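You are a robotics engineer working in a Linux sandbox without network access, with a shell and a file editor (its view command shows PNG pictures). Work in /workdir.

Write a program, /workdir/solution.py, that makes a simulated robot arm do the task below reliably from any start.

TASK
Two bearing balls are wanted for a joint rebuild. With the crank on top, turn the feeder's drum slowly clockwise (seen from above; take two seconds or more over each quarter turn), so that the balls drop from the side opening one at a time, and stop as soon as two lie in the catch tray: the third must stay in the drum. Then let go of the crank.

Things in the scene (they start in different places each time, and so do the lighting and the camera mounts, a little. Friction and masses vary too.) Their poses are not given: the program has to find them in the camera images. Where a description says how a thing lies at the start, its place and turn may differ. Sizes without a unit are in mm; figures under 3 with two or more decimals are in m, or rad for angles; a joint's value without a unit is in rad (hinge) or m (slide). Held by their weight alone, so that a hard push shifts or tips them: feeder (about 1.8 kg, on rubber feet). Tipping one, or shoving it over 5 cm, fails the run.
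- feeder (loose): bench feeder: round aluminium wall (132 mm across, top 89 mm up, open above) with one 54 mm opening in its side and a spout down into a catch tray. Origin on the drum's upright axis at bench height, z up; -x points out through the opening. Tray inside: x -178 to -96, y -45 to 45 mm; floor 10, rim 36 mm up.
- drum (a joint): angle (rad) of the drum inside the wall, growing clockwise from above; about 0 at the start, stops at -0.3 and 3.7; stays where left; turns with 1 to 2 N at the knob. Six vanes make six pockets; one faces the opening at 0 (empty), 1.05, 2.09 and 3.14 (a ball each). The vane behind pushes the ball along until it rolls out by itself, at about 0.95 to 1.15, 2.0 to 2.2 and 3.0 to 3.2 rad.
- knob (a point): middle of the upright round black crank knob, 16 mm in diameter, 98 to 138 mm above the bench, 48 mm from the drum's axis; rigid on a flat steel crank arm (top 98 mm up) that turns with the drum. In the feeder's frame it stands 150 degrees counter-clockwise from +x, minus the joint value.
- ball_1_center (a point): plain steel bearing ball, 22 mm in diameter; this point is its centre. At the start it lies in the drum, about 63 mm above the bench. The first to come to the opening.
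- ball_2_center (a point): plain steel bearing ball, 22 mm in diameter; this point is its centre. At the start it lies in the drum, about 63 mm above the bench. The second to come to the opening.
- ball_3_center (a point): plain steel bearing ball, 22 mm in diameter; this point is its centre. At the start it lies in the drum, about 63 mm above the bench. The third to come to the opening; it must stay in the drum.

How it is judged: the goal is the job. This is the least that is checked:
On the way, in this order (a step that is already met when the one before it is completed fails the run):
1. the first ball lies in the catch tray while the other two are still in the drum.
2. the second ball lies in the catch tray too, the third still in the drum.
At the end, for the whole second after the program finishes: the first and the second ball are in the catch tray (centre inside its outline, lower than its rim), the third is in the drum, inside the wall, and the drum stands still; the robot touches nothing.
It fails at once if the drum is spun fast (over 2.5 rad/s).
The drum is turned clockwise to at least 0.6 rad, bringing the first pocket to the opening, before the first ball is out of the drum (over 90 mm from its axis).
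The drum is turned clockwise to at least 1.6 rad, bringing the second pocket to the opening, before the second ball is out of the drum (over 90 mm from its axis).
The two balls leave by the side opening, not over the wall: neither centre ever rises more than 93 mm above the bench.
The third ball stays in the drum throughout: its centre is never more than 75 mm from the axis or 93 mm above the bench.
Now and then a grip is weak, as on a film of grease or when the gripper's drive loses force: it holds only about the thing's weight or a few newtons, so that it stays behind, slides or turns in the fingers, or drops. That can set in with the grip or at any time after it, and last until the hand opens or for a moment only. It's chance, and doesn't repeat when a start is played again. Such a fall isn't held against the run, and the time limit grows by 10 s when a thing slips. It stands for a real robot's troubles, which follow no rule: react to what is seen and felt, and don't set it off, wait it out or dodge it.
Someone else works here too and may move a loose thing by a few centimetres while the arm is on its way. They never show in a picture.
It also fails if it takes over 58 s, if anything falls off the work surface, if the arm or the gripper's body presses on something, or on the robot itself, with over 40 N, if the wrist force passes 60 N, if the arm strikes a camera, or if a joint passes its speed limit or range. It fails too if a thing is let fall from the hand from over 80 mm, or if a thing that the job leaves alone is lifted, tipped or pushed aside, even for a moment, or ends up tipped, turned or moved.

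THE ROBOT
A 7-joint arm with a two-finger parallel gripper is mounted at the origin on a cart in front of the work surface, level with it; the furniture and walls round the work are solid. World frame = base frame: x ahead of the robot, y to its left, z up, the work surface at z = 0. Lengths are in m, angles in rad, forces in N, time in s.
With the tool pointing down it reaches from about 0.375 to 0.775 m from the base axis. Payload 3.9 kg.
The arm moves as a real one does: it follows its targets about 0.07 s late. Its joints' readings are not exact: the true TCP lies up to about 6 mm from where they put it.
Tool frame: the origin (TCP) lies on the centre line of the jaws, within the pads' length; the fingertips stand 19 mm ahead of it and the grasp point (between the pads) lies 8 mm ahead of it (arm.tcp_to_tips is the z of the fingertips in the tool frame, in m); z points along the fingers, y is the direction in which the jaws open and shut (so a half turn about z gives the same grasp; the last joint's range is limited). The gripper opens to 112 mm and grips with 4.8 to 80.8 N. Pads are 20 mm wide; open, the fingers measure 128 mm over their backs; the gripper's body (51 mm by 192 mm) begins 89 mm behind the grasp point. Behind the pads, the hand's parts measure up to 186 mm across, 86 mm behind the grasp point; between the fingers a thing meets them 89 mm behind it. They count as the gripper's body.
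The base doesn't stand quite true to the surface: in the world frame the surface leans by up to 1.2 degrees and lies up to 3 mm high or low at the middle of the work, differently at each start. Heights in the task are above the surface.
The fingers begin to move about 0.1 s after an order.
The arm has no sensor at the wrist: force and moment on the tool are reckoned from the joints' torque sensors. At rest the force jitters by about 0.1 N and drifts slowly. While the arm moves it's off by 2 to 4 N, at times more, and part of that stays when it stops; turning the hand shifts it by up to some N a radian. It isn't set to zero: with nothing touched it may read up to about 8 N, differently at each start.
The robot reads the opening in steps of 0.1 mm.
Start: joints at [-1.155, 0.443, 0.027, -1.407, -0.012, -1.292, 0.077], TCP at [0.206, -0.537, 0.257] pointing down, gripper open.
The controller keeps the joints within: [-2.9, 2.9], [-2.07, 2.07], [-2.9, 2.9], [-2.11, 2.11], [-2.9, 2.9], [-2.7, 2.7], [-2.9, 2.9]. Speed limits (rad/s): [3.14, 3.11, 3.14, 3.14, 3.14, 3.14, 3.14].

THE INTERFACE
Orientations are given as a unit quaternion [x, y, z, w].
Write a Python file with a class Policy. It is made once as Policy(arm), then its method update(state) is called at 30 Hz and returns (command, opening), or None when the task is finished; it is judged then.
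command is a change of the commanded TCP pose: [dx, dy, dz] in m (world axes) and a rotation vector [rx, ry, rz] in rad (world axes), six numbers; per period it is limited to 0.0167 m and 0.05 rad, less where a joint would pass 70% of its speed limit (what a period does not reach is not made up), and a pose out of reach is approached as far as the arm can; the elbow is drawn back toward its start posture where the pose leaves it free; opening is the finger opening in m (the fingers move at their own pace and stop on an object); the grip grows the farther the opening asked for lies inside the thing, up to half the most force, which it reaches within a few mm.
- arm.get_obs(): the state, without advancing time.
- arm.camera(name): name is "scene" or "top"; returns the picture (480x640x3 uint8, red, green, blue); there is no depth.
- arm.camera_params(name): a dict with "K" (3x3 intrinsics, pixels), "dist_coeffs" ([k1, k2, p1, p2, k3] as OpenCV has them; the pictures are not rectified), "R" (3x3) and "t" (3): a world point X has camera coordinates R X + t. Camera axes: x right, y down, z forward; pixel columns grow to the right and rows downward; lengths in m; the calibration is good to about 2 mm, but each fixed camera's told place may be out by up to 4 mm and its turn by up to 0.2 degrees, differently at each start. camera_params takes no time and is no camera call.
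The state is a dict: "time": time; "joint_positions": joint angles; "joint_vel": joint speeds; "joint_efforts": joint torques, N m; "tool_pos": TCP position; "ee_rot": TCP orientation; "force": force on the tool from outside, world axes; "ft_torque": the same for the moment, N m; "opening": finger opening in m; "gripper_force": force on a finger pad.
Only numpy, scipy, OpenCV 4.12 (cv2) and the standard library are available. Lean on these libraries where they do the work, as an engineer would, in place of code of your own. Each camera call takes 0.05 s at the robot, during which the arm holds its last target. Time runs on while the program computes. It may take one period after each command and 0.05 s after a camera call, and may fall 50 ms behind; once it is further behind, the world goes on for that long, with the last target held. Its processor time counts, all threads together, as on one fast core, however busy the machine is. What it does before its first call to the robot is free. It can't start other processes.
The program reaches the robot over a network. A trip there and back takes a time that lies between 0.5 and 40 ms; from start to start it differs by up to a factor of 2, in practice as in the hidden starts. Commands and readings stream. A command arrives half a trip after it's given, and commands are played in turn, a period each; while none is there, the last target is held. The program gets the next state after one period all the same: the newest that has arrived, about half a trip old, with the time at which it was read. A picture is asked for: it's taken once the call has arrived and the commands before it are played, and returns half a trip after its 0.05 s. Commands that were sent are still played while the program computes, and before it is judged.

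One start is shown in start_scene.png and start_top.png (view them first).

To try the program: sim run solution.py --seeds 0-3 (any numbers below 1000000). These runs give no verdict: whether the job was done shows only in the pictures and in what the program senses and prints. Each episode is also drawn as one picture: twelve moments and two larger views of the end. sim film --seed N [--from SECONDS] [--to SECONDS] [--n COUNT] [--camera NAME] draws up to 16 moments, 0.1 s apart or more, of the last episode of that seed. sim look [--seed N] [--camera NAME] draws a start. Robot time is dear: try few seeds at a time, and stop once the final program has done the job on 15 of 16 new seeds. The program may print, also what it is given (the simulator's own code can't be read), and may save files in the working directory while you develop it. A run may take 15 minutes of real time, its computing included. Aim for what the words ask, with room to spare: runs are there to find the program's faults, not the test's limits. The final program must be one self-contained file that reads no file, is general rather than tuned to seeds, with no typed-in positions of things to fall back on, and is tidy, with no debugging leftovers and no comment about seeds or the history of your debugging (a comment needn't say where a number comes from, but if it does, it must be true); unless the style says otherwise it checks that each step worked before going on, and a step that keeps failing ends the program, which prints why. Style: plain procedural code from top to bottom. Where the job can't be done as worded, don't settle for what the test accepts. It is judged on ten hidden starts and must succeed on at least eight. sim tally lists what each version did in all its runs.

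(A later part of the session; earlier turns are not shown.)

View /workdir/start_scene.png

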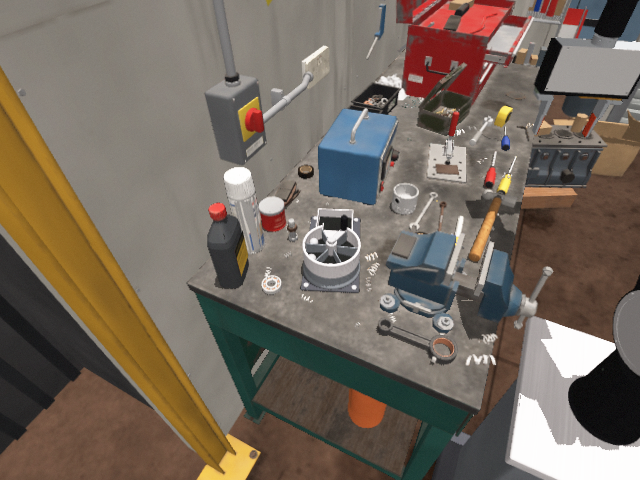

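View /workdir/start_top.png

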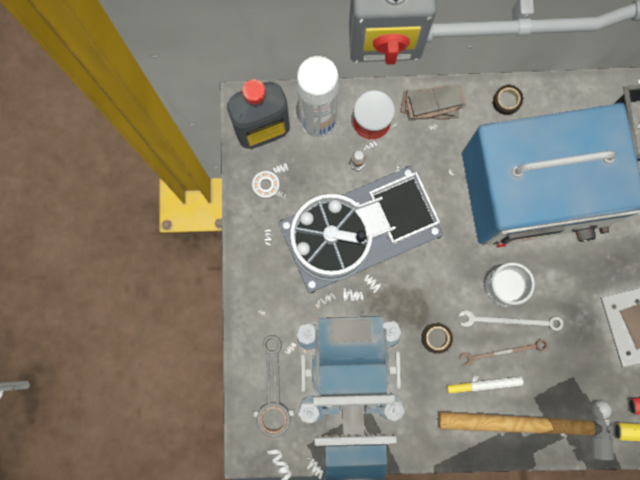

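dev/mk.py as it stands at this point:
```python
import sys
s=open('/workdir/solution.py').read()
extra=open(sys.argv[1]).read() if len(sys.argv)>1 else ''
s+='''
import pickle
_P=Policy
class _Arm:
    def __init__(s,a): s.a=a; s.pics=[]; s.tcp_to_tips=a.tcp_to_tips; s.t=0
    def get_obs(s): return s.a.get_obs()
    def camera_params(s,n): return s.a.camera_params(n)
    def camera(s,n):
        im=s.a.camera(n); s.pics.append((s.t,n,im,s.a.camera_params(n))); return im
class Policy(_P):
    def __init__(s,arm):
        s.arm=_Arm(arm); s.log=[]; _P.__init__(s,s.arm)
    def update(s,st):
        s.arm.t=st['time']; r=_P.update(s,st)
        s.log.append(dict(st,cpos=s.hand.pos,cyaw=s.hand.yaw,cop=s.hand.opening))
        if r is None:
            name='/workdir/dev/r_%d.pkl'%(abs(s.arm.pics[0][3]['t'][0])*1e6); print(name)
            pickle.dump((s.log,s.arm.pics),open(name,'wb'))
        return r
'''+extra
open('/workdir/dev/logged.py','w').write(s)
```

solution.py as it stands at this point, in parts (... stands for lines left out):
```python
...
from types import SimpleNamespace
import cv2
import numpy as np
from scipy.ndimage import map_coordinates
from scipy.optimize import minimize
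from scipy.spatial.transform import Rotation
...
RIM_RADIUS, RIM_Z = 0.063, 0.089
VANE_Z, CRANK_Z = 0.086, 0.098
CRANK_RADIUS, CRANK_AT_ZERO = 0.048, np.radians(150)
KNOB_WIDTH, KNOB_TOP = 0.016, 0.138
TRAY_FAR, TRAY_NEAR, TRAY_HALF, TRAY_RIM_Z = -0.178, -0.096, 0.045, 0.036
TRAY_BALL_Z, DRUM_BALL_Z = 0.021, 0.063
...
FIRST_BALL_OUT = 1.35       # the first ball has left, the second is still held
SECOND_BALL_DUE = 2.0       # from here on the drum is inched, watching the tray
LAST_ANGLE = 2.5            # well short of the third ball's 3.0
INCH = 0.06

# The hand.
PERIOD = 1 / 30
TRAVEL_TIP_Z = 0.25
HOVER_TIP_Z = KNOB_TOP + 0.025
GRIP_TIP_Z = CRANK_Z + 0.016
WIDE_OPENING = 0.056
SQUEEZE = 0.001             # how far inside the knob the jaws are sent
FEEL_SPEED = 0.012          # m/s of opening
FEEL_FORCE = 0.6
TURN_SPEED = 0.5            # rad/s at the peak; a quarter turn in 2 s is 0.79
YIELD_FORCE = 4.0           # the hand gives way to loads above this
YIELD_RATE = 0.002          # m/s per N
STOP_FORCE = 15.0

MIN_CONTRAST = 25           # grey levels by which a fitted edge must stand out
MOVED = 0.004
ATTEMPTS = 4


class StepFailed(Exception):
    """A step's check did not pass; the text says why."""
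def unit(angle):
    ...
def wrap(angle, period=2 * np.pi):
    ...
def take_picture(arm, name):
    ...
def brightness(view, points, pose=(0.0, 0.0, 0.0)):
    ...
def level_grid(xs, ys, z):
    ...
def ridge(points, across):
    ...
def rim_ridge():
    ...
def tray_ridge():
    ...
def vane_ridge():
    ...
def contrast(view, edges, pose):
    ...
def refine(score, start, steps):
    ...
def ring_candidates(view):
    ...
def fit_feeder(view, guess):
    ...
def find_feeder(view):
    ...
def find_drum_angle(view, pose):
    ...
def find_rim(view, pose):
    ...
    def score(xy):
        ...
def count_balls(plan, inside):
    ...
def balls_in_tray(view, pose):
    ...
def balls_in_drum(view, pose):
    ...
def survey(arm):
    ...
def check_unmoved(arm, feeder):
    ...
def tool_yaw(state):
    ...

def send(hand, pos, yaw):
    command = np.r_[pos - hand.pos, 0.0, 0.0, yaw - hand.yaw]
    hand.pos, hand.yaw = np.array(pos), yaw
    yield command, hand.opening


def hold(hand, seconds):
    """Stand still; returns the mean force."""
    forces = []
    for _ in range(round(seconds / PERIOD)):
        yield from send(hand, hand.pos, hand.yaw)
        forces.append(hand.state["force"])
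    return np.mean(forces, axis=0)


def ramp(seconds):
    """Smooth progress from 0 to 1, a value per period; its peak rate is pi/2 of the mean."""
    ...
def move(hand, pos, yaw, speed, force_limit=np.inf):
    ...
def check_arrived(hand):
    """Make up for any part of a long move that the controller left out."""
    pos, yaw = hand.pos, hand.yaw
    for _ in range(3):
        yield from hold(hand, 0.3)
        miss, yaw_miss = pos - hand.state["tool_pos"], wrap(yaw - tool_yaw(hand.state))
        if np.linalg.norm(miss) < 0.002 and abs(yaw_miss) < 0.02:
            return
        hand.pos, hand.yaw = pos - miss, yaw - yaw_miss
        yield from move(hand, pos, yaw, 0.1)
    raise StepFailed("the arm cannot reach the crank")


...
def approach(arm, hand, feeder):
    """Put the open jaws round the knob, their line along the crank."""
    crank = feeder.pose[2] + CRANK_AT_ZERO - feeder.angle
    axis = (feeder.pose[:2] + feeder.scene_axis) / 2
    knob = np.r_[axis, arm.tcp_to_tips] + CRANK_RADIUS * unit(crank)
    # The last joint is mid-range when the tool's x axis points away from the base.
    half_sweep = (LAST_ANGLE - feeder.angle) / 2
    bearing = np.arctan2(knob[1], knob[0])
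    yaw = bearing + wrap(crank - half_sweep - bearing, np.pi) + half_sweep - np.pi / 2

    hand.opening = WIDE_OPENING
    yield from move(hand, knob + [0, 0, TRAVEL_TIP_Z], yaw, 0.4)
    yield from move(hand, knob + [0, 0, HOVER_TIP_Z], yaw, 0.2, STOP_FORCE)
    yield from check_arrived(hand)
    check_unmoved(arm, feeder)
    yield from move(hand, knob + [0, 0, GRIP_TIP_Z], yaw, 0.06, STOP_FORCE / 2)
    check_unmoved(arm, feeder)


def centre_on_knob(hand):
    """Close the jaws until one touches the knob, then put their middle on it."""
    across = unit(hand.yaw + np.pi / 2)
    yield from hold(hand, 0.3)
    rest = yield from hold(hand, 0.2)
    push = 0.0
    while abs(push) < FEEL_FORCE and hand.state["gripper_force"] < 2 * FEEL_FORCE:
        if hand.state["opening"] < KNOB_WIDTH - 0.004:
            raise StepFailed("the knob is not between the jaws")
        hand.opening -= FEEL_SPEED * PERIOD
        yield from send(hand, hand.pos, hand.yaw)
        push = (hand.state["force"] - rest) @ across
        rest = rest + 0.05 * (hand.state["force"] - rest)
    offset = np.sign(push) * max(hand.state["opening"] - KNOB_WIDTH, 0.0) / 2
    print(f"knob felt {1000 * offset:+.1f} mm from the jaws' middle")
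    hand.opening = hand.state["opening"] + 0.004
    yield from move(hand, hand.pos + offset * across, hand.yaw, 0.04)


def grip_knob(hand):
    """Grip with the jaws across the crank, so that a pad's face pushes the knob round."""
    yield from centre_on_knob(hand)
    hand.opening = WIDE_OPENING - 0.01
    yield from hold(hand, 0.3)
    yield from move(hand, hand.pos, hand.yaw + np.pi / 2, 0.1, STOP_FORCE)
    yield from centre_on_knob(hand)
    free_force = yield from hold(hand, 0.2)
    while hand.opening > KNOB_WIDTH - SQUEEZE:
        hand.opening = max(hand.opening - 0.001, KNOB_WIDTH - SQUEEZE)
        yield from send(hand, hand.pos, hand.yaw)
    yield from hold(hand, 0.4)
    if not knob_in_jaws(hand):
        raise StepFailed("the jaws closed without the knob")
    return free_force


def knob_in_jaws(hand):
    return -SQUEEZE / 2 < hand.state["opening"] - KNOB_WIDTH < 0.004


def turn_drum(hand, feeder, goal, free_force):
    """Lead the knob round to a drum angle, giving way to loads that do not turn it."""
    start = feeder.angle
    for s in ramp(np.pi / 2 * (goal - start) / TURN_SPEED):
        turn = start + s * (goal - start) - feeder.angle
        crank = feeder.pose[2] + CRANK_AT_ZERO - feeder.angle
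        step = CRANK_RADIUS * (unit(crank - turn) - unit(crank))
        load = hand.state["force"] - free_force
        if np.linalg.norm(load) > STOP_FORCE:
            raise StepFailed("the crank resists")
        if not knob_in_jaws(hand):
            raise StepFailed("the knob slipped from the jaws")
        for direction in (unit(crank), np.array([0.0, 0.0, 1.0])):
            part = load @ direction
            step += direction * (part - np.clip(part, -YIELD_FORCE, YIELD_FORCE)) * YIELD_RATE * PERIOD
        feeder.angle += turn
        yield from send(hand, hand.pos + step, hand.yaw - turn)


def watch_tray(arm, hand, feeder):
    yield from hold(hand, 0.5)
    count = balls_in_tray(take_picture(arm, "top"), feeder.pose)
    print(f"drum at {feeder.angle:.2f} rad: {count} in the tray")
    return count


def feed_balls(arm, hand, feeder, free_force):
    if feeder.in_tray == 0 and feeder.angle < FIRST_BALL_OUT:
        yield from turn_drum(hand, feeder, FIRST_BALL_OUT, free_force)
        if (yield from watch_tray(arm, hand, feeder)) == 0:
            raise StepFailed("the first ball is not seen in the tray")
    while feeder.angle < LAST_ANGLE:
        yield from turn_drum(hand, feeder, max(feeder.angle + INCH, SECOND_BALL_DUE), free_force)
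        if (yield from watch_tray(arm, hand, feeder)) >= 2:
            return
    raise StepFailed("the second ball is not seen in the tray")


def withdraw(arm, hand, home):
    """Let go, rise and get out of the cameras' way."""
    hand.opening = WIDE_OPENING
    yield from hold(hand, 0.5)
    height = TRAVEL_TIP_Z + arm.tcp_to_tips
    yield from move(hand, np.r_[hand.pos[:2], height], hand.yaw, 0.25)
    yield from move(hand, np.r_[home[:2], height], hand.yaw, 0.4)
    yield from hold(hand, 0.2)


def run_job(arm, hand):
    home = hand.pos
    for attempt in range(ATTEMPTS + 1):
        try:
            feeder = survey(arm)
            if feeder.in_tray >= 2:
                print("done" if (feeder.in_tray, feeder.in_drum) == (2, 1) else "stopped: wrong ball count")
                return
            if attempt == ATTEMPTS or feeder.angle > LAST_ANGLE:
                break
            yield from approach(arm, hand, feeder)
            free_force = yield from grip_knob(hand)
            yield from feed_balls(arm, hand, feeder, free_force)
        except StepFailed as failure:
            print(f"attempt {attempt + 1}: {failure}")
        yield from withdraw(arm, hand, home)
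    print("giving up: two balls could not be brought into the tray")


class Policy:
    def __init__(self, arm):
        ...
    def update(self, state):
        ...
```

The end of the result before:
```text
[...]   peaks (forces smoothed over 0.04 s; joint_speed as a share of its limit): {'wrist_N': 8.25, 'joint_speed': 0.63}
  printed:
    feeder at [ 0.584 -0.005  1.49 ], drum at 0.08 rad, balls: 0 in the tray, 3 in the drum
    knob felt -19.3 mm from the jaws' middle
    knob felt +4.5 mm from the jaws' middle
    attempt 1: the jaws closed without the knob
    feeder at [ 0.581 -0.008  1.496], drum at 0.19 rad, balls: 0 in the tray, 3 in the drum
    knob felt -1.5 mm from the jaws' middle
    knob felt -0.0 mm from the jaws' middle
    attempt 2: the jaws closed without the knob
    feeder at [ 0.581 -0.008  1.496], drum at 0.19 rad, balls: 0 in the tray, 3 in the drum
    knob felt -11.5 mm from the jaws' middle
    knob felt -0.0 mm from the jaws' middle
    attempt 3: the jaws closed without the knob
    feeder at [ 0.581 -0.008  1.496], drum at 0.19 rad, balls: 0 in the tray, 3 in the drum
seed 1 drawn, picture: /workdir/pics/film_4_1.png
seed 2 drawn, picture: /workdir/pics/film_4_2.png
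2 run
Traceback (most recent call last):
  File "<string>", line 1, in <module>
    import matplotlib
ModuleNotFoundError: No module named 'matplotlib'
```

```bash
cd /workdir; cat > dev/x1.py <<'E'
def run_job(arm,hand):
    f=survey(arm)
    yield from approach(arm,hand,f)
    yield from hold(hand,1.5)
    while hand.opening>0.030:
        hand.opening-=0.0004; yield from send(hand,hand.pos,hand.yaw)
    yield from hold(hand,0.5)
    hand.opening=0.05
    yield from hold(hand,0.3)
    yield from move(hand, hand.pos, hand.yaw + np.pi / 2, 0.1, STOP_FORCE)
    yield from hold(hand,1.0)
    while hand.opening>0.012:
        hand.opening-=0.0004; yield from send(hand,hand.pos,hand.yaw)
        if hand.opening<0.0165: yield from hold(hand,0.2)
    yield from hold(hand,0.5)
    take_picture(arm,'top');take_picture(arm,'scene')
E
python3 dev/mk.py dev/x1.py; sim run dev/logged.py --seeds 1
cat > dev/tab.py <<'E'
import sys,pickle,numpy as np
log,pics=pickle.load(open(sys.argv[1],'rb'))
t0,t1,k=float(sys.argv[2]),float(sys.argv[3]),int(sys.argv[4])
np.set_printoptions(precision=2,suppress=True,floatmode='fixed',linewidth=200,sign=' ')
for s in log[::k]:
    if t0<=s['time']<=t1:
        y=s['cyaw']; R=np.array([[np.cos(y),np.sin(y),0],[-np.sin(y),np.cos(y),0],[0,0,1]])
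        print('%.2f'%s['time'],'yaw %.2f'%y,'err',1000*(s['tool_pos']-s['cpos']),'F',R@s['force'],'op %.1f %.1f g %.2f'%(1000*s['cop'],1000*s['opening'],s['gripper_force']))
E
python3 dev/tab.py $(ls -t dev/r_*|head -1) 3 20 2
```

View /workdir/pics/film_4_1.png

```text
seed 1: ran (19.92 s, 0.13 s of it while the program computed)
  peaks (forces smoothed over 0.04 s; joint_speed as a share of its limit): {'wrist_N': 5.36, 'joint_speed': 0.41}
  printed:
    feeder at [ 0.607 -0.109  1.502], drum at 0.13 rad, balls: 0 in the tray, 3 in the drum
    /workdir/dev/r_51393.pkl
seed 1 drawn, picture: /workdir/pics/film_5_1.png
1 run
3.01 yaw -0.72 err [ 0.69 -1.56 16.64] F [ 0.36  1.11  0.05] op 56.0 56.0 g 0.00
3.08 yaw -0.72 err [ 0.54 -1.44  9.39] F [ 0.45  1.12 -0.08] op 56.0 56.0 g 0.00
3.14 yaw -0.72 err [ 0.31 -1.11  3.24] F [ 0.49  2.31 -1.22] op 56.0 56.0 g 0.00
3.21 yaw -0.72 err [ 0.10 -0.88  0.80] F [ 1.28  1.61 -0.83] op 56.0 56.0 g 0.00
3.27 yaw -0.72 err [ 0.09 -0.73  0.65] F [ 1.31  1.65  0.22] op 56.0 56.0 g 0.00
3.34 yaw -0.72 err [-0.17 -0.55  0.61] F [ 0.75  1.51 -0.02] op 56.0 56.0 g 0.00
3.41 yaw -0.72 err [-0.44 -0.41  0.71] F [ 0.95  1.37  0.33] op 56.0 56.0 g 0.00
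3.56 yaw -0.72 err [-0.90 -0.29  1.35] F [ 1.09  1.82 -0.12] op 56.0 56.0 g 0.00
3.62 yaw -0.72 err [-0.88 -0.08  2.31] F [ 1.06  1.90 -0.30] op 56.0 56.0 g 0.00
3.69 yaw -0.72 err [-0.83 -0.09  3.34] F [ 0.88  1.55 -0.49] op 56.0 56.0 g 0.00
3.76 yaw -0.72 err [-0.47 -0.28  4.55] F [ 0.19  1.92 -1.34] op 56.0 56.0 g 0.00
3.83 yaw -0.72 err [ 0.34 -0.48  6.03] F [-0.22  2.05 -1.63] op 56.0 56.0 g 0.00
3.89 yaw -0.72 err [ 1.48 -0.70  7.62] F [ 0.05  1.56  0.44] op 56.0 56.0 g 0.00
3.96 yaw -0.72 err [ 1.98 -0.75  8.60] F [ 0.37  1.51  0.73] op 56.0 56.0 g 0.00
4.03 yaw -0.72 err [ 1.47 -0.63  8.76] F [-0.21  0.42 -0.09] op 56.0 56.0 g 0.00
4.09 yaw -0.72 err [ 1.00 -0.52  8.71] F [ 0.17  1.97 -1.26] op 56.0 56.0 g 0.00
4.16 yaw -0.72 err [ 0.69 -0.44  8.59] F [ 0.60  1.49 -0.23] op 56.0 56.0 g 0.00
4.22 yaw -0.72 err [ 0.48 -0.43  8.36] F [ 1.00  1.21 -0.77] op 56.0 56.0 g 0.00
4.29 yaw -0.72 err [ 0.36 -0.35  8.02] F [-0.09  1.47  0.13] op 56.0 56.0 g 0.00
4.36 yaw -0.72 err [ 0.24 -0.36  7.51] F [-0.41  1.25 -1.02] op 56.0 56.0 g 0.00
4.42 yaw -0.72 err [ 0.18 -0.35  6.83] F [ 0.77  0.13 -0.57] op 56.0 56.0 g 0.00
4.49 yaw -0.72 err [ 0.12 -0.31  5.99] F [ 1.32  0.78 -0.58] op 56.0 56.0 g 0.00
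4.56 yaw -0.72 err [ 0.06 -0.33  5.05] F [ 0.73  1.31 -0.79] op 56.0 56.0 g 0.00
4.62 yaw -0.72 err [ 0.06 -0.29  4.01] F [ 1.02  0.63  0.03] op 56.0 56.0 g 0.00
4.69 yaw -0.72 err [ 0.04 -0.31  2.85] F [ 0.55  0.80 -0.01] op 56.0 56.0 g 0.00
4.76 yaw -0.72 err [ 0.04 -0.30  1.69] F [ 0.63  1.29  0.19] op 56.0 56.0 g 0.00
4.91 yaw -0.72 err [-0.06 -0.32  0.45] F [ 0.76  1.32  0.72] op 56.0 56.0 g 0.00
4.97 yaw -0.72 err [-0.07 -0.29  0.48] F [ 1.01  1.18  0.72] op 56.0 56.0 g 0.00
5.04 yaw -0.72 err [-0.19 -0.17  0.49] F [ 0.82  1.45  1.02] op 56.0 56.0 g 0.00
5.11 yaw -0.72 err [-0.42 -0.19  0.50] F [ 1.06  1.40  1.01] op 56.0 56.0 g 0.00
5.17 yaw -0.72 err [-0.62 -0.23  0.56] F [ 0.75  1.55  1.10] op 56.0 56.0 g 0.00
5.24 yaw -0.72 err [-0.88 -0.19  0.23] F [ 0.60  1.84  1.11] op 56.0 56.0 g 0.00
5.31 yaw -0.72 err [-1.17 -0.09 -0.18] F [ 0.57  2.01  0.99] op 56.0 56.0 g 0.00
5.38 yaw -0.72 err [-1.39 -0.02 -0.43] F [ 0.78  1.77  0.91] op 56.0 56.0 g 0.00
5.44 yaw -0.72 err [-1.60  0.03 -0.61] F [ 1.00  1.60  1.43] op 56.0 56.0 g 0.00
5.51 yaw -0.72 err [-1.54  0.01 -0.56] F [ 0.77  1.49  1.07] op 56.0 56.0 g 0.00
5.58 yaw -0.72 err [-1.02 -0.10 -0.21] F [ 0.86  1.34  0.91] op 56.0 56.0 g 0.00
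5.64 yaw -0.72 err [-0.59 -0.17  0.09] F [ 0.38  1.09  0.52] op 56.0 56.0 g 0.00
5.71 yaw -0.72 err [-0.33 -0.23  0.29] F [ 0.31  1.01  0.53] op 56.0 56.0 g 0.00
5.78 yaw -0.72 err [-0.17 -0.28  0.38] F [ 0.09  0.90  0.73] op 56.0 56.0 g 0.00
5.84 yaw -0.72 err [-0.02 -0.29  0.48] F [ 0.65  0.84  0.67] op 56.0 56.0 g 0.00
5.91 yaw -0.72 err [ 0.05 -0.32  0.54] F [ 0.17  0.87  0.49] op 56.0 56.0 g 0.00
5.97 yaw -0.72 err [ 0.12 -0.36  0.55] F [-0.11  0.63  0.59] op 56.0 56.0 g 0.00
6.04 yaw -0.72 err [ 0.17 -0.33  0.60] F [ 0.18  0.67  0.57] op 56.0 56.0 g 0.00
6.11 yaw -0.72 err [ 0.20 -0.35  0.59] F [-0.03  0.66  0.61] op 56.0 56.0 g 0.00
6.17 yaw -0.72 err [ 0.24 -0.36  0.63] F [-0.11  0.55  0.46] op 56.0 56.0 g 0.00
6.24 yaw -0.72 err [ 0.26 -0.35  0.63] F [ 0.02  0.55  0.53] op 56.0 56.0 g 0.00
6.31 yaw -0.72 err [ 0.30 -0.34  0.64] F [-0.04  0.59  0.68] op 56.0 56.0 g 0.00
6.38 yaw -0.72 err [ 0.28 -0.36  0.61] F [-0.40  0.55  0.55] op 55.6 56.0 g 0.00
6.44 yaw -0.72 err [ 0.32 -0.36  0.65] F [-0.26  0.61  0.40] op 54.8 56.0 g 0.00
6.51 yaw -0.72 err [ 0.32 -0.36  0.63] F [-0.02  0.68  0.57] op 54.0 56.0 g 0.00
6.58 yaw -0.72 err [ 0.33 -0.36  0.65] F [-0.41  0.57  0.61] op 53.2 55.6 g 0.00
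6.64 yaw -0.72 err [ 0.34 -0.36  0.63] F [-0.21  0.61  0.47] op 52.4 54.8 g 0.00
6.71 yaw -0.72 err [ 0.35 -0.36  0.66] F [-0.33  0.69  0.55] op 51.6 54.0 g 0.00
6.78 yaw -0.72 err [ 0.37 -0.37  0.65] F [-0.10  0.71  0.59] op 50.8 53.2 g 0.00
6.84 yaw -0.72 err [ 0.37 -0.38  0.64] F [-0.29  0.51  0.46] op 50.0 52.4 g 0.00
6.91 yaw -0.72 err [ 0.39 -0.35  0.64] F [-0.14  0.66  0.58] op 49.2 51.6 g 0.00
6.97 yaw -0.72 err [ 0.39 -0.37  0.65] F [-0.25  0.60  0.56] op 48.4 50.8 g 0.00
7.04 yaw -0.72 err [ 0.41 -0.37  0.65] F [-0.16  0.81  0.46] op 47.6 50.0 g 0.00
7.11 yaw -0.72 err [ 0.40 -0.38  0.65] F [-0.17  0.92  0.58] op 46.8 49.2 g 0.00
7.17 yaw -0.72 err [ 0.41 -0.38  0.64] F [-0.08  0.83  0.52] op 46.0 48.4 g 0.00
7.24 yaw -0.72 err [ 0.41 -0.38  0.63] F [-0.07  0.80  0.39] op 45.2 47.6 g 0.00
7.31 yaw -0.72 err [ 0.43 -0.40  0.63] F [-0.19  0.85  0.78] op 44.4 46.8 g 0.00
7.38 yaw -0.72 err [ 0.46 -0.37  0.66] F [-0.22  0.73  0.50] op 43.6 46.0 g 0.00
7.44 yaw -0.72 err [ 0.45 -0.39  0.65] F [-0.21  0.41  0.61] op 42.8 45.2 g 0.00
7.51 yaw -0.72 err [ 0.23 -0.35  0.64] F [-0.26  0.54  0.89] op 42.0 44.4 g 0.00
7.58 yaw -0.72 err [ 0.11 -0.34  0.64] F [-0.09  0.72  0.81] op 41.2 43.6 g 0.00
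7.64 yaw -0.72 err [ 0.15 -0.33  0.64] F [-0.10  0.63  0.77] op 40.4 42.8 g 0.00
7.71 yaw -0.72 err [ 0.11 -0.34  0.65] F [-0.16  0.91  0.81] op 39.6 42.0 g 0.00
7.78 yaw -0.72 err [ 0.12 -0.33  0.66] F [-0.12  0.88  0.81] op 38.8 41.2 g 0.00
7.84 yaw -0.72 err [ 0.10 -0.33  0.64] F [-0.21  0.83  0.83] op 38.0 40.4 g 0.00
7.91 yaw -0.72 err [ 0.08 -0.33  0.65] F [ 0.08  0.86  0.73] op 37.2 39.6 g 0.00
7.97 yaw -0.72 err [ 0.10 -0.33  0.65] F [ 0.07  0.81  0.75] op 36.4 38.8 g 0.00
8.04 yaw -0.72 err [ 0.08 -0.32  0.65] F [ 0.10  0.56  0.99] op 35.6 38.0 g 0.00
8.11 yaw -0.72 err [ 0.06 -0.35  0.62] F [ 0.05  0.74  0.79] op 34.8 37.2 g 0.00
8.18 yaw -0.72 err [ 0.10 -0.32  0.65] F [-0.19  0.88  1.02] op 34.0 36.4 g 0.00
8.24 yaw -0.72 err [ 0.10 -0.32  0.63] F [-0.07  0.65  0.97] op 33.2 35.6 g 0.00
8.31 yaw -0.72 err [ 0.08 -0.34  0.67] F [-0.09  0.85  1.03] op 32.4 34.8 g 0.00
8.38 yaw -0.72 err [ 0.08 -0.31  0.63] F [-0.18  0.70  0.88] op 31.6 34.0 g 0.00
8.44 yaw -0.72 err [ 0.09 -0.34  0.66] F [-0.22  0.78  0.92] op 30.8 33.2 g 0.00
8.51 yaw -0.72 err [ 0.09 -0.31  0.64] F [ 0.02  0.67  1.06] op 30.0 32.4 g 0.00
8.57 yaw -0.72 err [ 0.09 -0.32  0.66] F [-0.02  0.56  0.84] op 29.6 31.6 g 0.00
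8.64 yaw -0.72 err [ 0.08 -0.33  0.65] F [-0.07  0.69  1.00] op 29.6 30.8 g 0.00
8.71 yaw -0.72 err [ 0.10 -0.32  0.65] F [ 0.02  0.65  0.88] op 29.6 30.0 g 0.00
8.78 yaw -0.72 err [ 0.09 -0.30  0.64] F [-0.14  0.67  0.69] op 29.6 29.7 g 0.00
8.84 yaw -0.72 err [ 0.06 -0.36  0.64] F [-0.08  0.80  1.01] op 29.6 29.6 g 0.00
8.91 yaw -0.72 err [ 0.06 -0.32  0.64] F [-0.07  0.72  0.80] op 29.6 29.6 g 0.00
8.97 yaw -0.72 err [ 0.08 -0.34  0.66] F [-0.27  0.70  0.81] op 29.6 29.6 g 0.00
9.04 yaw -0.72 err [ 0.08 -0.33  0.65] F [-0.15  0.70  0.87] op 29.6 29.6 g 0.00
9.11 yaw -0.72 err [ 0.09 -0.33  0.66] F [ 0.10  0.68  0.89] op 50.0 29.6 g 0.00
9.18 yaw -0.72 err [ 0.07 -0.33  0.64] F [ 0.07  0.77  0.97] op 50.0 29.6 g 0.00
9.24 yaw -0.72 err [ 0.08 -0.34  0.65] F [-0.30  0.75  0.89] op 50.0 31.0 g 0.00
9.31 yaw -0.72 err [ 0.07 -0.34  0.64] F [-0.16  0.82  0.93] op 50.0 37.3 g 0.00
9.38 yaw -0.72 err [ 0.07 -0.34  0.66] F [ 0.10  0.41  1.01] op 50.0 45.1 g 0.00
9.44 yaw -0.71 err [ 0.10 -0.32  0.65] F [-0.17  0.65  0.89] op 50.0 48.8 g 0.00
9.51 yaw -0.69 err [ 0.08 -0.36  0.64] F [ 0.05  0.82  1.11] op 50.0 49.7 g 0.00
9.57 yaw -0.66 err [ 0.06 -0.34  0.61] F [ 0.09  1.41  1.11] op 50.0 50.0 g 0.00
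9.64 yaw -0.62 err [ 0.27  0.16  0.58] F [ 0.60  0.94  0.65] op 50.0 50.0 g 0.00
9.71 yaw -0.56 err [ 1.06  1.24  0.34] F [ 0.57  2.11  0.32] op 50.0 50.0 g 0.00
9.78 yaw -0.50 err [ 2.04  1.69  0.08] F [-0.66  0.39  0.32] op 50.0 50.0 g 0.00
9.84 yaw -0.43 err [ 2.39  1.90 -0.68] F [ 0.62  1.11 -0.17] op 50.0 50.0 g 0.00
9.91 yaw -0.36 err [ 2.01  2.05 -1.98] F [ 0.17  1.31 -0.56] op 50.0 50.0 g 0.00
9.97 yaw -0.28 err [ 1.64  2.11 -2.80] F [ 1.03  1.35 -1.19] op 50.0 50.0 g 0.00
10.04 yaw -0.19 err [ 1.51  2.14 -2.99] F [ 2.25  1.71  0.44] op 50.0 50.0 g 0.00
10.11 yaw -0.10 err [ 1.46  2.13 -2.98] F [ 1.53  2.12  0.65] op 50.0 50.0 g 0.00
10.18 yaw -0.01 err [ 1.44  2.16 -2.95] F [ 3.32  2.54  0.21] op 50.0 50.0 g 0.00
10.24 yaw 0.08 err [ 1.41  2.14 -2.97] F [ 2.02  2.74 -0.45] op 50.0 50.0 g 0.00
10.31 yaw 0.18 err [ 1.39  2.16 -2.98] F [ 2.89  3.35 -0.26] op 50.0 50.0 g 0.00
10.38 yaw 0.27 err [ 1.41  2.15 -2.98] F [ 2.97  2.87  0.22] op 50.0 50.0 g 0.00
10.44 yaw 0.36 err [ 1.47  2.16 -3.00] F [ 3.61  3.43  0.78] op 50.0 50.0 g 0.00
10.51 yaw 0.44 err [ 1.52  2.17 -2.99] F [ 4.25  3.89  0.10] op 50.0 50.0 g 0.00
10.57 yaw 0.52 err [ 1.57  2.13 -3.01] F [ 3.61  3.51 -0.70] op 50.0 50.0 g 0.00
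10.64 yaw 0.59 err [ 1.67  2.17 -3.03] F [ 3.25  3.60 -0.18] op 50.0 50.0 g 0.00
10.71 yaw 0.66 err [ 1.74  2.15 -3.02] F [ 3.77  3.45 -0.29] op 50.0 50.0 g 0.00
10.78 yaw 0.71 err [ 1.82  2.13 -3.03] F [ 3.56  3.85  0.54] op 50.0 50.0 g 0.00
10.84 yaw 0.76 err [ 1.90  2.15 -3.03] F [ 5.09  3.93 -0.09] op 50.0 50.0 g 0.00
10.91 yaw 0.80 err [ 1.94  2.13 -3.04] F [ 4.58  4.17 -0.52] op 50.0 50.0 g 0.00
10.97 yaw 0.82 err [ 1.97  2.12 -3.05] F [ 4.83  4.36  0.25] op 50.0 50.0 g 0.00
11.04 yaw 0.84 err [ 1.97  2.12 -3.07] F [ 5.07  4.50 -0.79] op 50.0 50.0 g 0.00
11.11 yaw 0.85 err [ 2.02  2.09 -3.01] F [ 5.01  4.69 -0.96] op 50.0 50.0 g 0.00
11.18 yaw 0.85 err [ 1.99  2.13 -3.05] F [ 4.56  4.29 -0.23] op 50.0 50.0 g 0.00
11.24 yaw 0.85 err [ 1.63  1.11 -2.72] F [ 4.11  4.60 -1.22] op 50.0 50.0 g 0.00
11.31 yaw 0.85 err [ 0.76 -0.79 -1.94] F [ 3.94  3.90 -1.06] op 50.0 50.0 g 0.00
11.38 yaw 0.85 err [-0.16 -1.43 -1.33] F [ 5.12  3.75 -0.82] op 50.0 50.0 g 0.00
11.44 yaw 0.85 err [-0.86 -1.37 -0.92] F [ 4.44  3.64 -0.79] op 50.0 50.0 g 0.00
11.51 yaw 0.85 err [-1.50 -0.97 -0.81] F [ 4.84  3.26 -0.68] op 50.0 50.0 g 0.00
11.57 yaw 0.85 err [-2.13 -0.53 -0.89] F [ 4.85  3.36 -1.04] op 50.0 50.0 g 0.00
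11.64 yaw 0.85 err [-2.08 -0.29 -0.54] F [ 4.78  3.53 -0.97] op 50.0 50.0 g 0.00
11.71 yaw 0.85 err [-1.50 -0.29  0.14] F [ 4.20  3.70 -1.36] op 50.0 50.0 g 0.00
11.78 yaw 0.85 err [-1.05 -0.29  0.76] F [ 4.41  4.20 -1.81] op 50.0 50.0 g 0.00
11.84 yaw 0.85 err [-0.74 -0.35  1.31] F [ 3.36  3.84 -1.23] op 50.0 50.0 g 0.00
11.91 yaw 0.85 err [-0.52 -0.34  1.77] F [ 3.98  3.95 -1.62] op 50.0 50.0 g 0.00
11.97 yaw 0.85 err [-0.34 -0.39  2.20] F [ 3.74  3.96 -1.38] op 50.0 50.0 g 0.00
12.04 yaw 0.85 err [-0.19 -0.39  2.61] F [ 3.76  3.46 -1.35] op 50.0 50.0 g 0.00
12.11 yaw 0.85 err [-0.07 -0.44  3.02] F [ 3.43  3.74 -1.31] op 50.0 50.0 g 0.00
12.18 yaw 0.85 err [ 0.03 -0.47  3.40] F [ 3.71  3.85 -1.52] op 49.2 50.0 g 0.00
12.24 yaw 0.85 err [ 0.08 -0.49  3.44] F [ 3.87  3.85 -0.89] op 48.4 50.0 g 0.00
12.31 yaw 0.85 err [-0.05 -0.46  2.88] F [ 3.94  3.96 -0.52] op 47.6 49.8 g 0.00
12.38 yaw 0.85 err [ 0.01 -0.38  2.15] F [ 3.55  3.97 -0.73] op 46.8 49.2 g 0.00
12.44 yaw 0.85 err [ 0.03 -0.36  1.58] F [ 3.46  3.98  0.18] op 46.0 48.4 g 0.00
12.51 yaw 0.85 err [ 0.02 -0.32  1.18] F [ 3.83  4.31  0.47] op 45.2 47.6 g 0.00
12.57 yaw 0.85 err [ 0.02 -0.32  0.95] F [ 3.88  4.54  0.69] op 44.4 46.8 g 0.00
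12.64 yaw 0.85 err [ 0.04 -0.31  0.81] F [ 3.85  4.73  0.70] op 43.6 46.0 g 0.00
12.71 yaw 0.85 err [ 0.02 -0.33  0.74] F [ 4.01  4.54  1.01] op 42.8 45.2 g 0.00
12.78 yaw 0.85 err [ 0.04 -0.32  0.69] F [ 3.98  4.80  0.68] op 42.0 44.4 g 0.00
12.84 yaw 0.85 err [ 0.06 -0.32  0.70] F [ 4.05  4.73  0.64] op 41.2 43.6 g 0.00
12.91 yaw 0.85 err [ 0.06 -0.32  0.66] F [ 3.89  4.79  0.63] op 40.4 42.8 g 0.00
12.97 yaw 0.85 err [ 0.04 -0.33  0.64] F [ 3.90  4.54  0.63] op 39.6 42.0 g 0.00
13.04 yaw 0.85 err [ 0.06 -0.31  0.65] F [ 3.93  4.76  0.79] op 38.8 41.2 g 0.00
13.11 yaw 0.85 err [ 0.07 -0.34  0.65] F [ 3.93  4.82  0.88] op 38.0 40.4 g 0.00
13.18 yaw 0.85 err [ 0.07 -0.33  0.64] F [ 3.82  4.73  0.69] op 37.2 39.6 g 0.00
13.24 yaw 0.85 err [ 0.09 -0.33  0.65] F [ 3.71  4.63  0.88] op 36.4 38.8 g 0.00
13.31 yaw 0.85 err [ 0.06 -0.32  0.64] F [ 3.90  4.65  0.89] op 35.6 38.0 g 0.00
13.38 yaw 0.85 err [ 0.10 -0.32  0.66] F [ 4.01  4.82  0.91] op 34.8 37.2 g 0.00
13.44 yaw 0.85 err [ 0.09 -0.35  0.65] F [ 3.83  4.72  0.80] op 34.0 36.4 g 0.00
13.51 yaw 0.85 err [ 0.11 -0.33  0.64] F [ 3.97  4.87  1.13] op 33.2 35.6 g 0.00
13.57 yaw 0.85 err [ 0.11 -0.32  0.64] F [ 3.91  4.86  0.88] op 32.4 34.8 g 0.00
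13.64 yaw 0.85 err [ 0.12 -0.33  0.66] F [ 3.95  4.71  0.78] op 31.6 34.0 g 0.00
13.71 yaw 0.85 err [ 0.12 -0.33  0.65] F [ 3.94  4.70  0.79] op 30.8 33.2 g 0.00
13.78 yaw 0.85 err [ 0.13 -0.36  0.65] F [ 4.17  4.82  0.60] op 30.0 32.4 g 0.00
13.84 yaw 0.85 err [ 0.12 -0.33  0.64] F [ 3.97  4.74  0.51] op 29.2 31.6 g 0.00
13.91 yaw 0.85 err [ 0.16 -0.33  0.64] F [ 4.03  4.63  0.72] op 28.4 30.8 g 0.00
13.97 yaw 0.85 err [ 0.16 -0.32  0.64] F [ 4.11  4.42  0.78] op 27.6 30.0 g 0.00
14.04 yaw 0.85 err [ 0.16 -0.33  0.64] F [ 4.09  4.74  0.79] op 26.8 29.2 g 0.00
14.11 yaw 0.85 err [ 0.18 -0.33  0.66] F [ 3.99  4.76  0.85] op 26.0 28.4 g 0.00
14.18 yaw 0.85 err [ 0.18 -0.33  0.65] F [ 4.10  4.83  0.68] op 25.2 27.6 g 0.00
14.24 yaw 0.85 err [ 0.19 -0.34  0.64] F [ 4.28  4.96  0.70] op 24.4 26.8 g 0.00
14.31 yaw 0.85 err [ 0.20 -0.36  0.65] F [ 4.27  4.81  0.84] op 23.6 26.0 g 0.00
14.38 yaw 0.85 err [ 0.20 -0.34  0.63] F [ 4.09  4.99  0.78] op 22.8 25.2 g 0.00
14.44 yaw 0.85 err [ 0.20 -0.37  0.63] F [ 3.91  5.00  0.38] op 22.0 24.4 g 0.00
14.51 yaw 0.85 err [ 0.25 -0.36  0.66] F [ 4.24  4.95  0.59] op 21.2 23.6 g 0.00
14.57 yaw 0.85 err [ 0.24 -0.33  0.64] F [ 4.13  4.92  0.63] op 20.4 22.8 g 0.00
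14.64 yaw 0.85 err [ 0.24 -0.34  0.63] F [ 4.11  5.11  0.73] op 19.6 22.0 g 0.00
14.71 yaw 0.85 err [ 0.24 -0.34  0.65] F [ 4.12  4.89  0.54] op 18.8 21.2 g 0.00
14.78 yaw 0.85 err [ 0.27 -0.36  0.65] F [ 4.16  4.91  0.45] op 18.0 20.4 g 0.00
14.84 yaw 0.85 err [ 0.28 -0.35  0.63] F [ 4.13  4.90  0.75] op 17.2 19.6 g 0.00
14.91 yaw 0.85 err [ 0.29 -0.35  0.65] F [ 4.05  5.10  0.68] op 16.4 18.8 g 0.00
14.97 yaw 0.85 err [ 0.29 -0.37  0.65] F [ 4.15  4.89  0.73] op 16.4 18.0 g 0.00
15.04 yaw 0.85 err [ 0.36 -0.43  0.67] F [ 4.19  4.11  0.20] op 16.4 17.2 g 0.46
15.11 yaw 0.85 err [ 0.44 -0.49  0.69] F [ 4.01  3.73 -0.28] op 16.4 16.6 g 0.54
15.18 yaw 0.85 err [ 0.41 -0.50  0.67] F [ 4.03  3.92  0.21] op 16.0 16.5 g 0.53
15.24 yaw 0.85 err [ 0.41 -0.52  0.69] F [ 4.15  3.91  0.06] op 16.0 16.5 g 0.54
15.31 yaw 0.85 err [ 0.38 -0.52  0.67] F [ 3.89  3.92  0.02] op 16.0 16.2 g 0.54
15.38 yaw 0.85 err [ 0.38 -0.50  0.67] F [ 3.70  3.76  0.01] op 15.6 16.0 g 0.97
15.44 yaw 0.85 err [ 0.39 -0.49  0.66] F [ 3.81  3.65  0.30] op 15.6 16.0 g 1.20
15.51 yaw 0.85 err [ 0.39 -0.52  0.67] F [ 3.75  3.89  0.14] op 15.6 16.0 g 1.25
15.57 yaw 0.85 err [ 0.40 -0.50  0.65] F [ 3.62  3.59  0.01] op 15.6 15.8 g 5.30
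15.64 yaw 0.85 err [ 0.40 -0.50  0.64] F [ 3.45  3.75  0.02] op 15.2 15.8 g 6.13
15.71 yaw 0.85 err [ 0.39 -0.51  0.64] F [ 3.35  3.95 -0.04] op 15.2 15.8 g 6.25
15.78 yaw 0.85 err [ 0.38 -0.52  0.63] F [ 3.46  3.60 -0.17] op 15.2 15.6 g 11.35
15.84 yaw 0.85 err [ 0.42 -0.53  0.64] F [ 3.18  3.66  0.02] op 14.8 15.6 g 13.60
15.91 yaw 0.85 err [ 0.41 -0.50  0.64] F [ 3.38  4.03  0.03] op 14.8 15.6 g 13.84
15.97 yaw 0.85 err [ 0.39 -0.50  0.62] F [ 3.12  3.84  0.04] op 14.8 15.6 g 13.87
16.04 yaw 0.85 err [ 0.41 -0.50  0.64] F [ 2.89  3.95 -0.09] op 14.8 15.3 g 22.00
16.11 yaw 0.85 err [ 0.36 -0.48  0.64] F [ 2.88  3.01 -0.33] op 14.4 15.3 g 22.66
16.18 yaw 0.85 err [ 0.34 -0.47  0.65] F [ 3.03  2.92 -0.49] op 14.4 15.3 g 22.72
16.24 yaw 0.85 err [ 0.32 -0.43  0.63] F [ 3.07  2.98 -0.38] op 14.4 15.2 g 30.18
16.31 yaw 0.85 err [ 0.31 -0.45  0.64] F [ 3.16  2.79 -0.73] op 14.0 15.1 g 32.31
16.38 yaw 0.85 err [ 0.29 -0.41  0.64] F [ 3.15  2.56 -0.54] op 14.0 15.1 g 32.48
16.44 yaw 0.85 err [ 0.28 -0.41  0.64] F [ 3.26  2.49 -1.01] op 14.0 15.1 g 32.50
16.51 yaw 0.85 err [ 0.26 -0.40  0.64] F [ 3.16  2.26 -1.11] op 14.0 15.0 g 40.39
16.57 yaw 0.85 err [ 0.26 -0.39  0.65] F [ 3.44  2.12 -1.15] op 13.6 15.0 g 40.39
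16.64 yaw 0.85 err [ 0.25 -0.39  0.63] F [ 3.57  2.05 -1.20] op 13.6 15.0 g 40.39
16.71 yaw 0.85 err [ 0.23 -0.40  0.65] F [ 3.41  2.19 -1.45] op 13.6 15.0 g 40.39
16.77 yaw 0.85 err [ 0.22 -0.38  0.62] F [ 3.31  1.95 -1.44] op 13.2 15.0 g 40.39
16.84 yaw 0.85 err [ 0.23 -0.34  0.63] F [ 3.29  2.01 -1.52] op 13.2 15.0 g 40.39
16.91 yaw 0.85 err [ 0.20 -0.37  0.63] F [ 3.29  1.98 -1.78] op 13.2 15.0 g 40.39
16.98 yaw 0.85 err [ 0.21 -0.34  0.64] F [ 3.41  1.84 -1.77] op 13.2 15.0 g 40.39
17.04 yaw 0.85 err [ 0.20 -0.32  0.63] F [ 3.15  1.83 -1.78] op 12.8 15.0 g 40.39
17.11 yaw 0.85 err [ 0.19 -0.33  0.63] F [ 3.34  1.84 -1.58] op 12.8 15.0 g 40.39
17.18 yaw 0.85 err [ 0.18 -0.33  0.64] F [ 3.53  1.85 -1.98] op 12.8 15.0 g 40.39
17.24 yaw 0.85 err [ 0.18 -0.33  0.63] F [ 3.73  1.78 -1.98] op 12.4 15.0 g 40.39
17.31 yaw 0.85 err [ 0.15 -0.35  0.64] F [ 3.70  1.81 -2.07] op 12.4 15.0 g 40.39
17.38 yaw 0.85 err [ 0.17 -0.32  0.63] F [ 3.58  1.77 -2.15] op 12.4 15.0 g 40.39
17.44 yaw 0.85 err [ 0.15 -0.32  0.63] F [ 3.65  1.64 -2.06] op 12.4 15.0 g 40.39
17.51 yaw 0.85 err [ 0.15 -0.32  0.62] F [ 3.71  1.65 -2.44] op 12.0 15.0 g 40.39
17.57 yaw 0.85 err [ 0.16 -0.29  0.65] F [ 3.62  1.70 -2.28] op 12.0 15.0 g 40.39
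17.64 yaw 0.85 err [ 0.13 -0.28  0.63] F [ 3.80  1.55 -2.41] op 12.0 15.0 g 40.38
17.71 yaw 0.85 err [ 0.14 -0.28  0.63] F [ 3.69  1.61 -2.44] op 11.6 15.0 g 40.38
17.77 yaw 0.85 err [ 0.14 -0.29  0.61] F [ 3.89  1.59 -2.34] op 11.6 15.0 g 40.38
17.84 yaw 0.85 err [ 0.13 -0.29  0.63] F [ 3.94  1.72 -2.50] op 11.6 15.0 g 40.38
17.91 yaw 0.85 err [ 0.14 -0.32  0.63] F [ 3.97  1.45 -2.41] op 11.6 15.0 g 40.38
17.98 yaw 0.85 err [ 0.12 -0.29  0.60] F [ 3.87  1.54 -2.47] op 11.6 15.0 g 40.38
18.04 yaw 0.85 err [ 0.13 -0.30  0.63] F [ 3.90  1.59 -2.61] op 11.6 15.0 g 40.38
18.11 yaw 0.85 err [ 0.12 -0.29  0.62] F [ 4.11  1.52 -2.62] op 11.6 15.0 g 40.38
18.18 yaw 0.85 err [ 0.13 -0.31  0.64] F [ 3.88  1.39 -2.74] op 11.6 15.0 g 40.38
18.24 yaw 0.85 err [ 0.11 -0.30  0.61] F [ 4.08  1.50 -2.66] op 11.6 15.0 g 40.38
18.31 yaw 0.85 err [ 0.12 -0.26  0.62] F [ 3.92  1.28 -2.77] op 11.6 15.0 g 40.38
18.38 yaw 0.85 err [ 0.12 -0.28  0.61] F [ 4.02  1.38 -2.62] op 11.6 15.0 g 40.38
18.44 yaw 0.85 err [ 0.11 -0.31  0.62] F [ 4.13  1.50 -2.68] op 11.6 15.0 g 40.38
```

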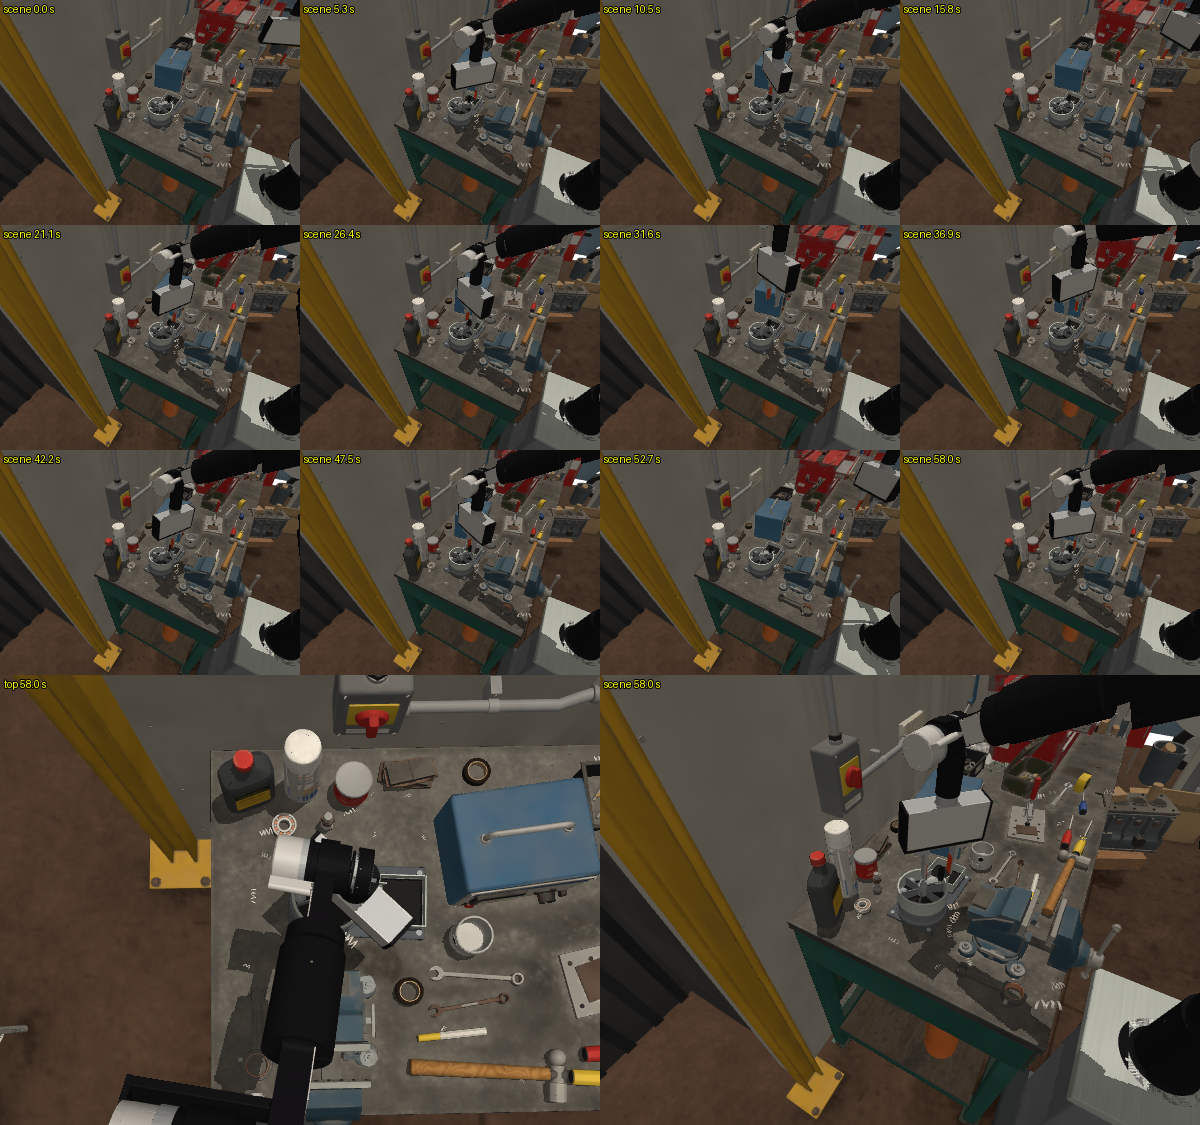

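```bash
cd /workdir; python3 - <<'E'
s=open('solution.py').read()
a=s.index("GRIP_TIP_Z ="); b=s.index("MIN_CONTRAST =")
s=s[:a]+'''GRIP_TIP_Z = CRANK_Z + 0.018
WIDE_OPENING = 0.050
GRIP_OPENING = KNOB_WIDTH - 0.0003  # light: the knob slides on the pads before the feeder is dragged
FEEL_SPEED = 0.010          # m/s of opening
TURN_SPEED = 0.5            # rad/s at the peak; a quarter turn in 2 s is 0.79
TOUCH_FORCE = 0.15          # N on a pad
JAM_FORCE = 12.0            # N on a pad
BUMP_FORCE = 10.0           # N on the tool

'''+s[b:]
a=s.index("def hold("); b=s.index("def ramp(")
s=s[:a]+'''def hold(hand, seconds):
    for _ in range(round(seconds / PERIOD)):
        yield from send(hand, hand.pos, hand.yaw)


'''+s[b:]
s=s.replace("np.linalg.norm(miss) < 0.002 and abs(yaw_miss) < 0.02","np.linalg.norm(miss) < 0.004 and abs(yaw_miss) < 0.03")
s=s.replace("yaw, 0.2, STOP_FORCE)","yaw, 0.2, BUMP_FORCE)").replace("0.06, STOP_FORCE / 2)","0.06, BUMP_FORCE)")
a=s.index("def centre_on_knob("); b=s.index("def watch_tray(")
s=s[:a]+'''def feel_knob(hand):
    """Close the jaws until one touches; returns the way from their middle to the knob's."""
    across = unit(hand.yaw + np.pi / 2)
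    yield from hold(hand, 0.4)
    free = [hand.state["force"] @ across] * 2
    while hand.state["gripper_force"] < TOUCH_FORCE:
        if hand.opening < KNOB_WIDTH - 0.006:
            raise StepFailed("the knob is not between the jaws")
        free.append(hand.state["force"] @ across)
        hand.opening -= FEEL_SPEED * PERIOD
        yield from send(hand, hand.pos, hand.yaw)
    gap = max(hand.state["opening"] - KNOB_WIDTH, 0.0)
    # The jaws lag their orders, so they press on a moment longer: the push tells which one touched.
    hand.opening = hand.state["opening"] + 0.002
    pressed = []
    for _ in range(6):
        yield from send(hand, hand.pos, hand.yaw)
        pressed.append(hand.state["force"] @ across)
    return np.sign(np.mean(pressed) - np.mean(free[-7:-1])) * gap / 2 * across


def centre_on_knob(hand):
    for _ in range(3):
        offset = yield from feel_knob(hand)
        print(f"knob felt {1000 * np.linalg.norm(offset):.1f} mm from the jaws' middle")
        yield from move(hand, hand.pos + offset, hand.yaw, 0.03)
        if np.linalg.norm(offset) < 0.003:
            return
    raise StepFailed("the jaws do not centre on the knob")


def grip_knob(hand):
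    """Centre along the crank, then across it, and grip so that a pad's face pushes the knob round."""
    yield from centre_on_knob(hand)
    hand.opening = WIDE_OPENING
    yield from hold(hand, 0.3)
    yield from move(hand, hand.pos, hand.yaw + np.pi / 2, 0.1, 2 * BUMP_FORCE)
    yield from centre_on_knob(hand)
    while hand.opening > GRIP_OPENING:
        hand.opening = max(hand.opening - 2 * FEEL_SPEED * PERIOD, GRIP_OPENING)
        yield from send(hand, hand.pos, hand.yaw)
    yield from hold(hand, 0.4)
    if not knob_in_jaws(hand):
        raise StepFailed("the jaws closed without the knob")


def knob_in_jaws(hand):
    return hand.state["gripper_force"] > TOUCH_FORCE and hand.state["opening"] < KNOB_WIDTH + 0.004


def turn_drum(hand, feeder, goal):
    """Lead the knob round to a drum angle, the hand turning with the crank."""
    start, periods_lost = feeder.angle, 0
    for s in ramp(np.pi / 2 * (goal - start) / TURN_SPEED):
        periods_lost = 0 if knob_in_jaws(hand) else periods_lost + 1
        if periods_lost > 8:
            raise StepFailed("the knob slipped from the jaws")
        if hand.state["gripper_force"] > JAM_FORCE:
            raise StepFailed("the crank resists")
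        turn = start + s * (goal - start) - feeder.angle
        crank = feeder.pose[2] + CRANK_AT_ZERO - feeder.angle
        feeder.angle += turn
        yield from send(hand, hand.pos + CRANK_RADIUS * (unit(crank - turn) - unit(crank)), hand.yaw - turn)


'''+s[b:]
s=s.replace(", free_force)",")").replace("free_force = yield","yield")
s=s.replace("def withdraw(arm, hand, home):","def withdraw(arm, hand, home, home_yaw):").replace("np.r_[home[:2], height], hand.yaw, 0.4)","np.r_[home[:2], height], home_yaw, 0.4)")
s=s.replace("    home = hand.pos\n","    home, home_yaw = hand.pos, hand.yaw\n").replace("withdraw(arm, hand, home)\n","withdraw(arm, hand, home, home_yaw)\n")
s=s.replace("feeder.angle > LAST_ANGLE:","feeder.angle > LAST_ANGLE - 2 * INCH:")
open('solution.py','w').write(s)
m=open('dev/mk.py').read()
m=m.replace("if r is None:","if r is None or (st['time']>56 and not hasattr(s,'d')):\n            s.d=1")
open('dev/mk.py','w').write(m)
E
python3 dev/mk.py; sim run dev/logged.py --seeds 1-2
```

```text
seed 1: ran (28.55 s, 0.33 s of it while the program computed)
  peaks (forces smoothed over 0.04 s; joint_speed as a share of its limit): {'wrist_N': 9.2, 'joint_speed': 0.41}
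  printed:
    feeder at [ 0.607 -0.109  1.502], drum at 0.13 rad, balls: 0 in the tray, 3 in the drum
    knob felt 1.0 mm from the jaws' middle
    knob felt 0.7 mm from the jaws' middle
    drum at 1.35 rad: 1 in the tray
    drum at 2.00 rad: 2 in the tray
    feeder at [ 0.607 -0.109  1.502], drum at 2.05 rad, balls: 2 in the tray, 1 in the drum
    done
    /workdir/dev/r_51393.pkl
seed 2: ran (29.15 s, 0.28 s of it while the program computed)
  peaks (forces smoothed over 0.04 s; joint_speed as a share of its limit): {'wrist_N': 10.69, 'joint_speed': 0.41}
  printed:
    feeder at [ 0.584 -0.005  1.49 ], drum at 0.08 rad, balls: 0 in the tray, 3 in the drum
    knob felt 1.6 mm from the jaws' middle
    knob felt 0.3 mm from the jaws' middle
    drum at 1.35 rad: 1 in the tray
    drum at 2.00 rad: 2 in the tray
    feeder at [ 0.584 -0.005  1.49 ], drum at 2.05 rad, balls: 2 in the tray, 1 in the drum
    done
    /workdir/dev/r_37239.pkl
seed 1 drawn, picture: /workdir/pics/film_7_1.png
seed 2 drawn, picture: /workdir/pics/film_7_2.png
2 run
```

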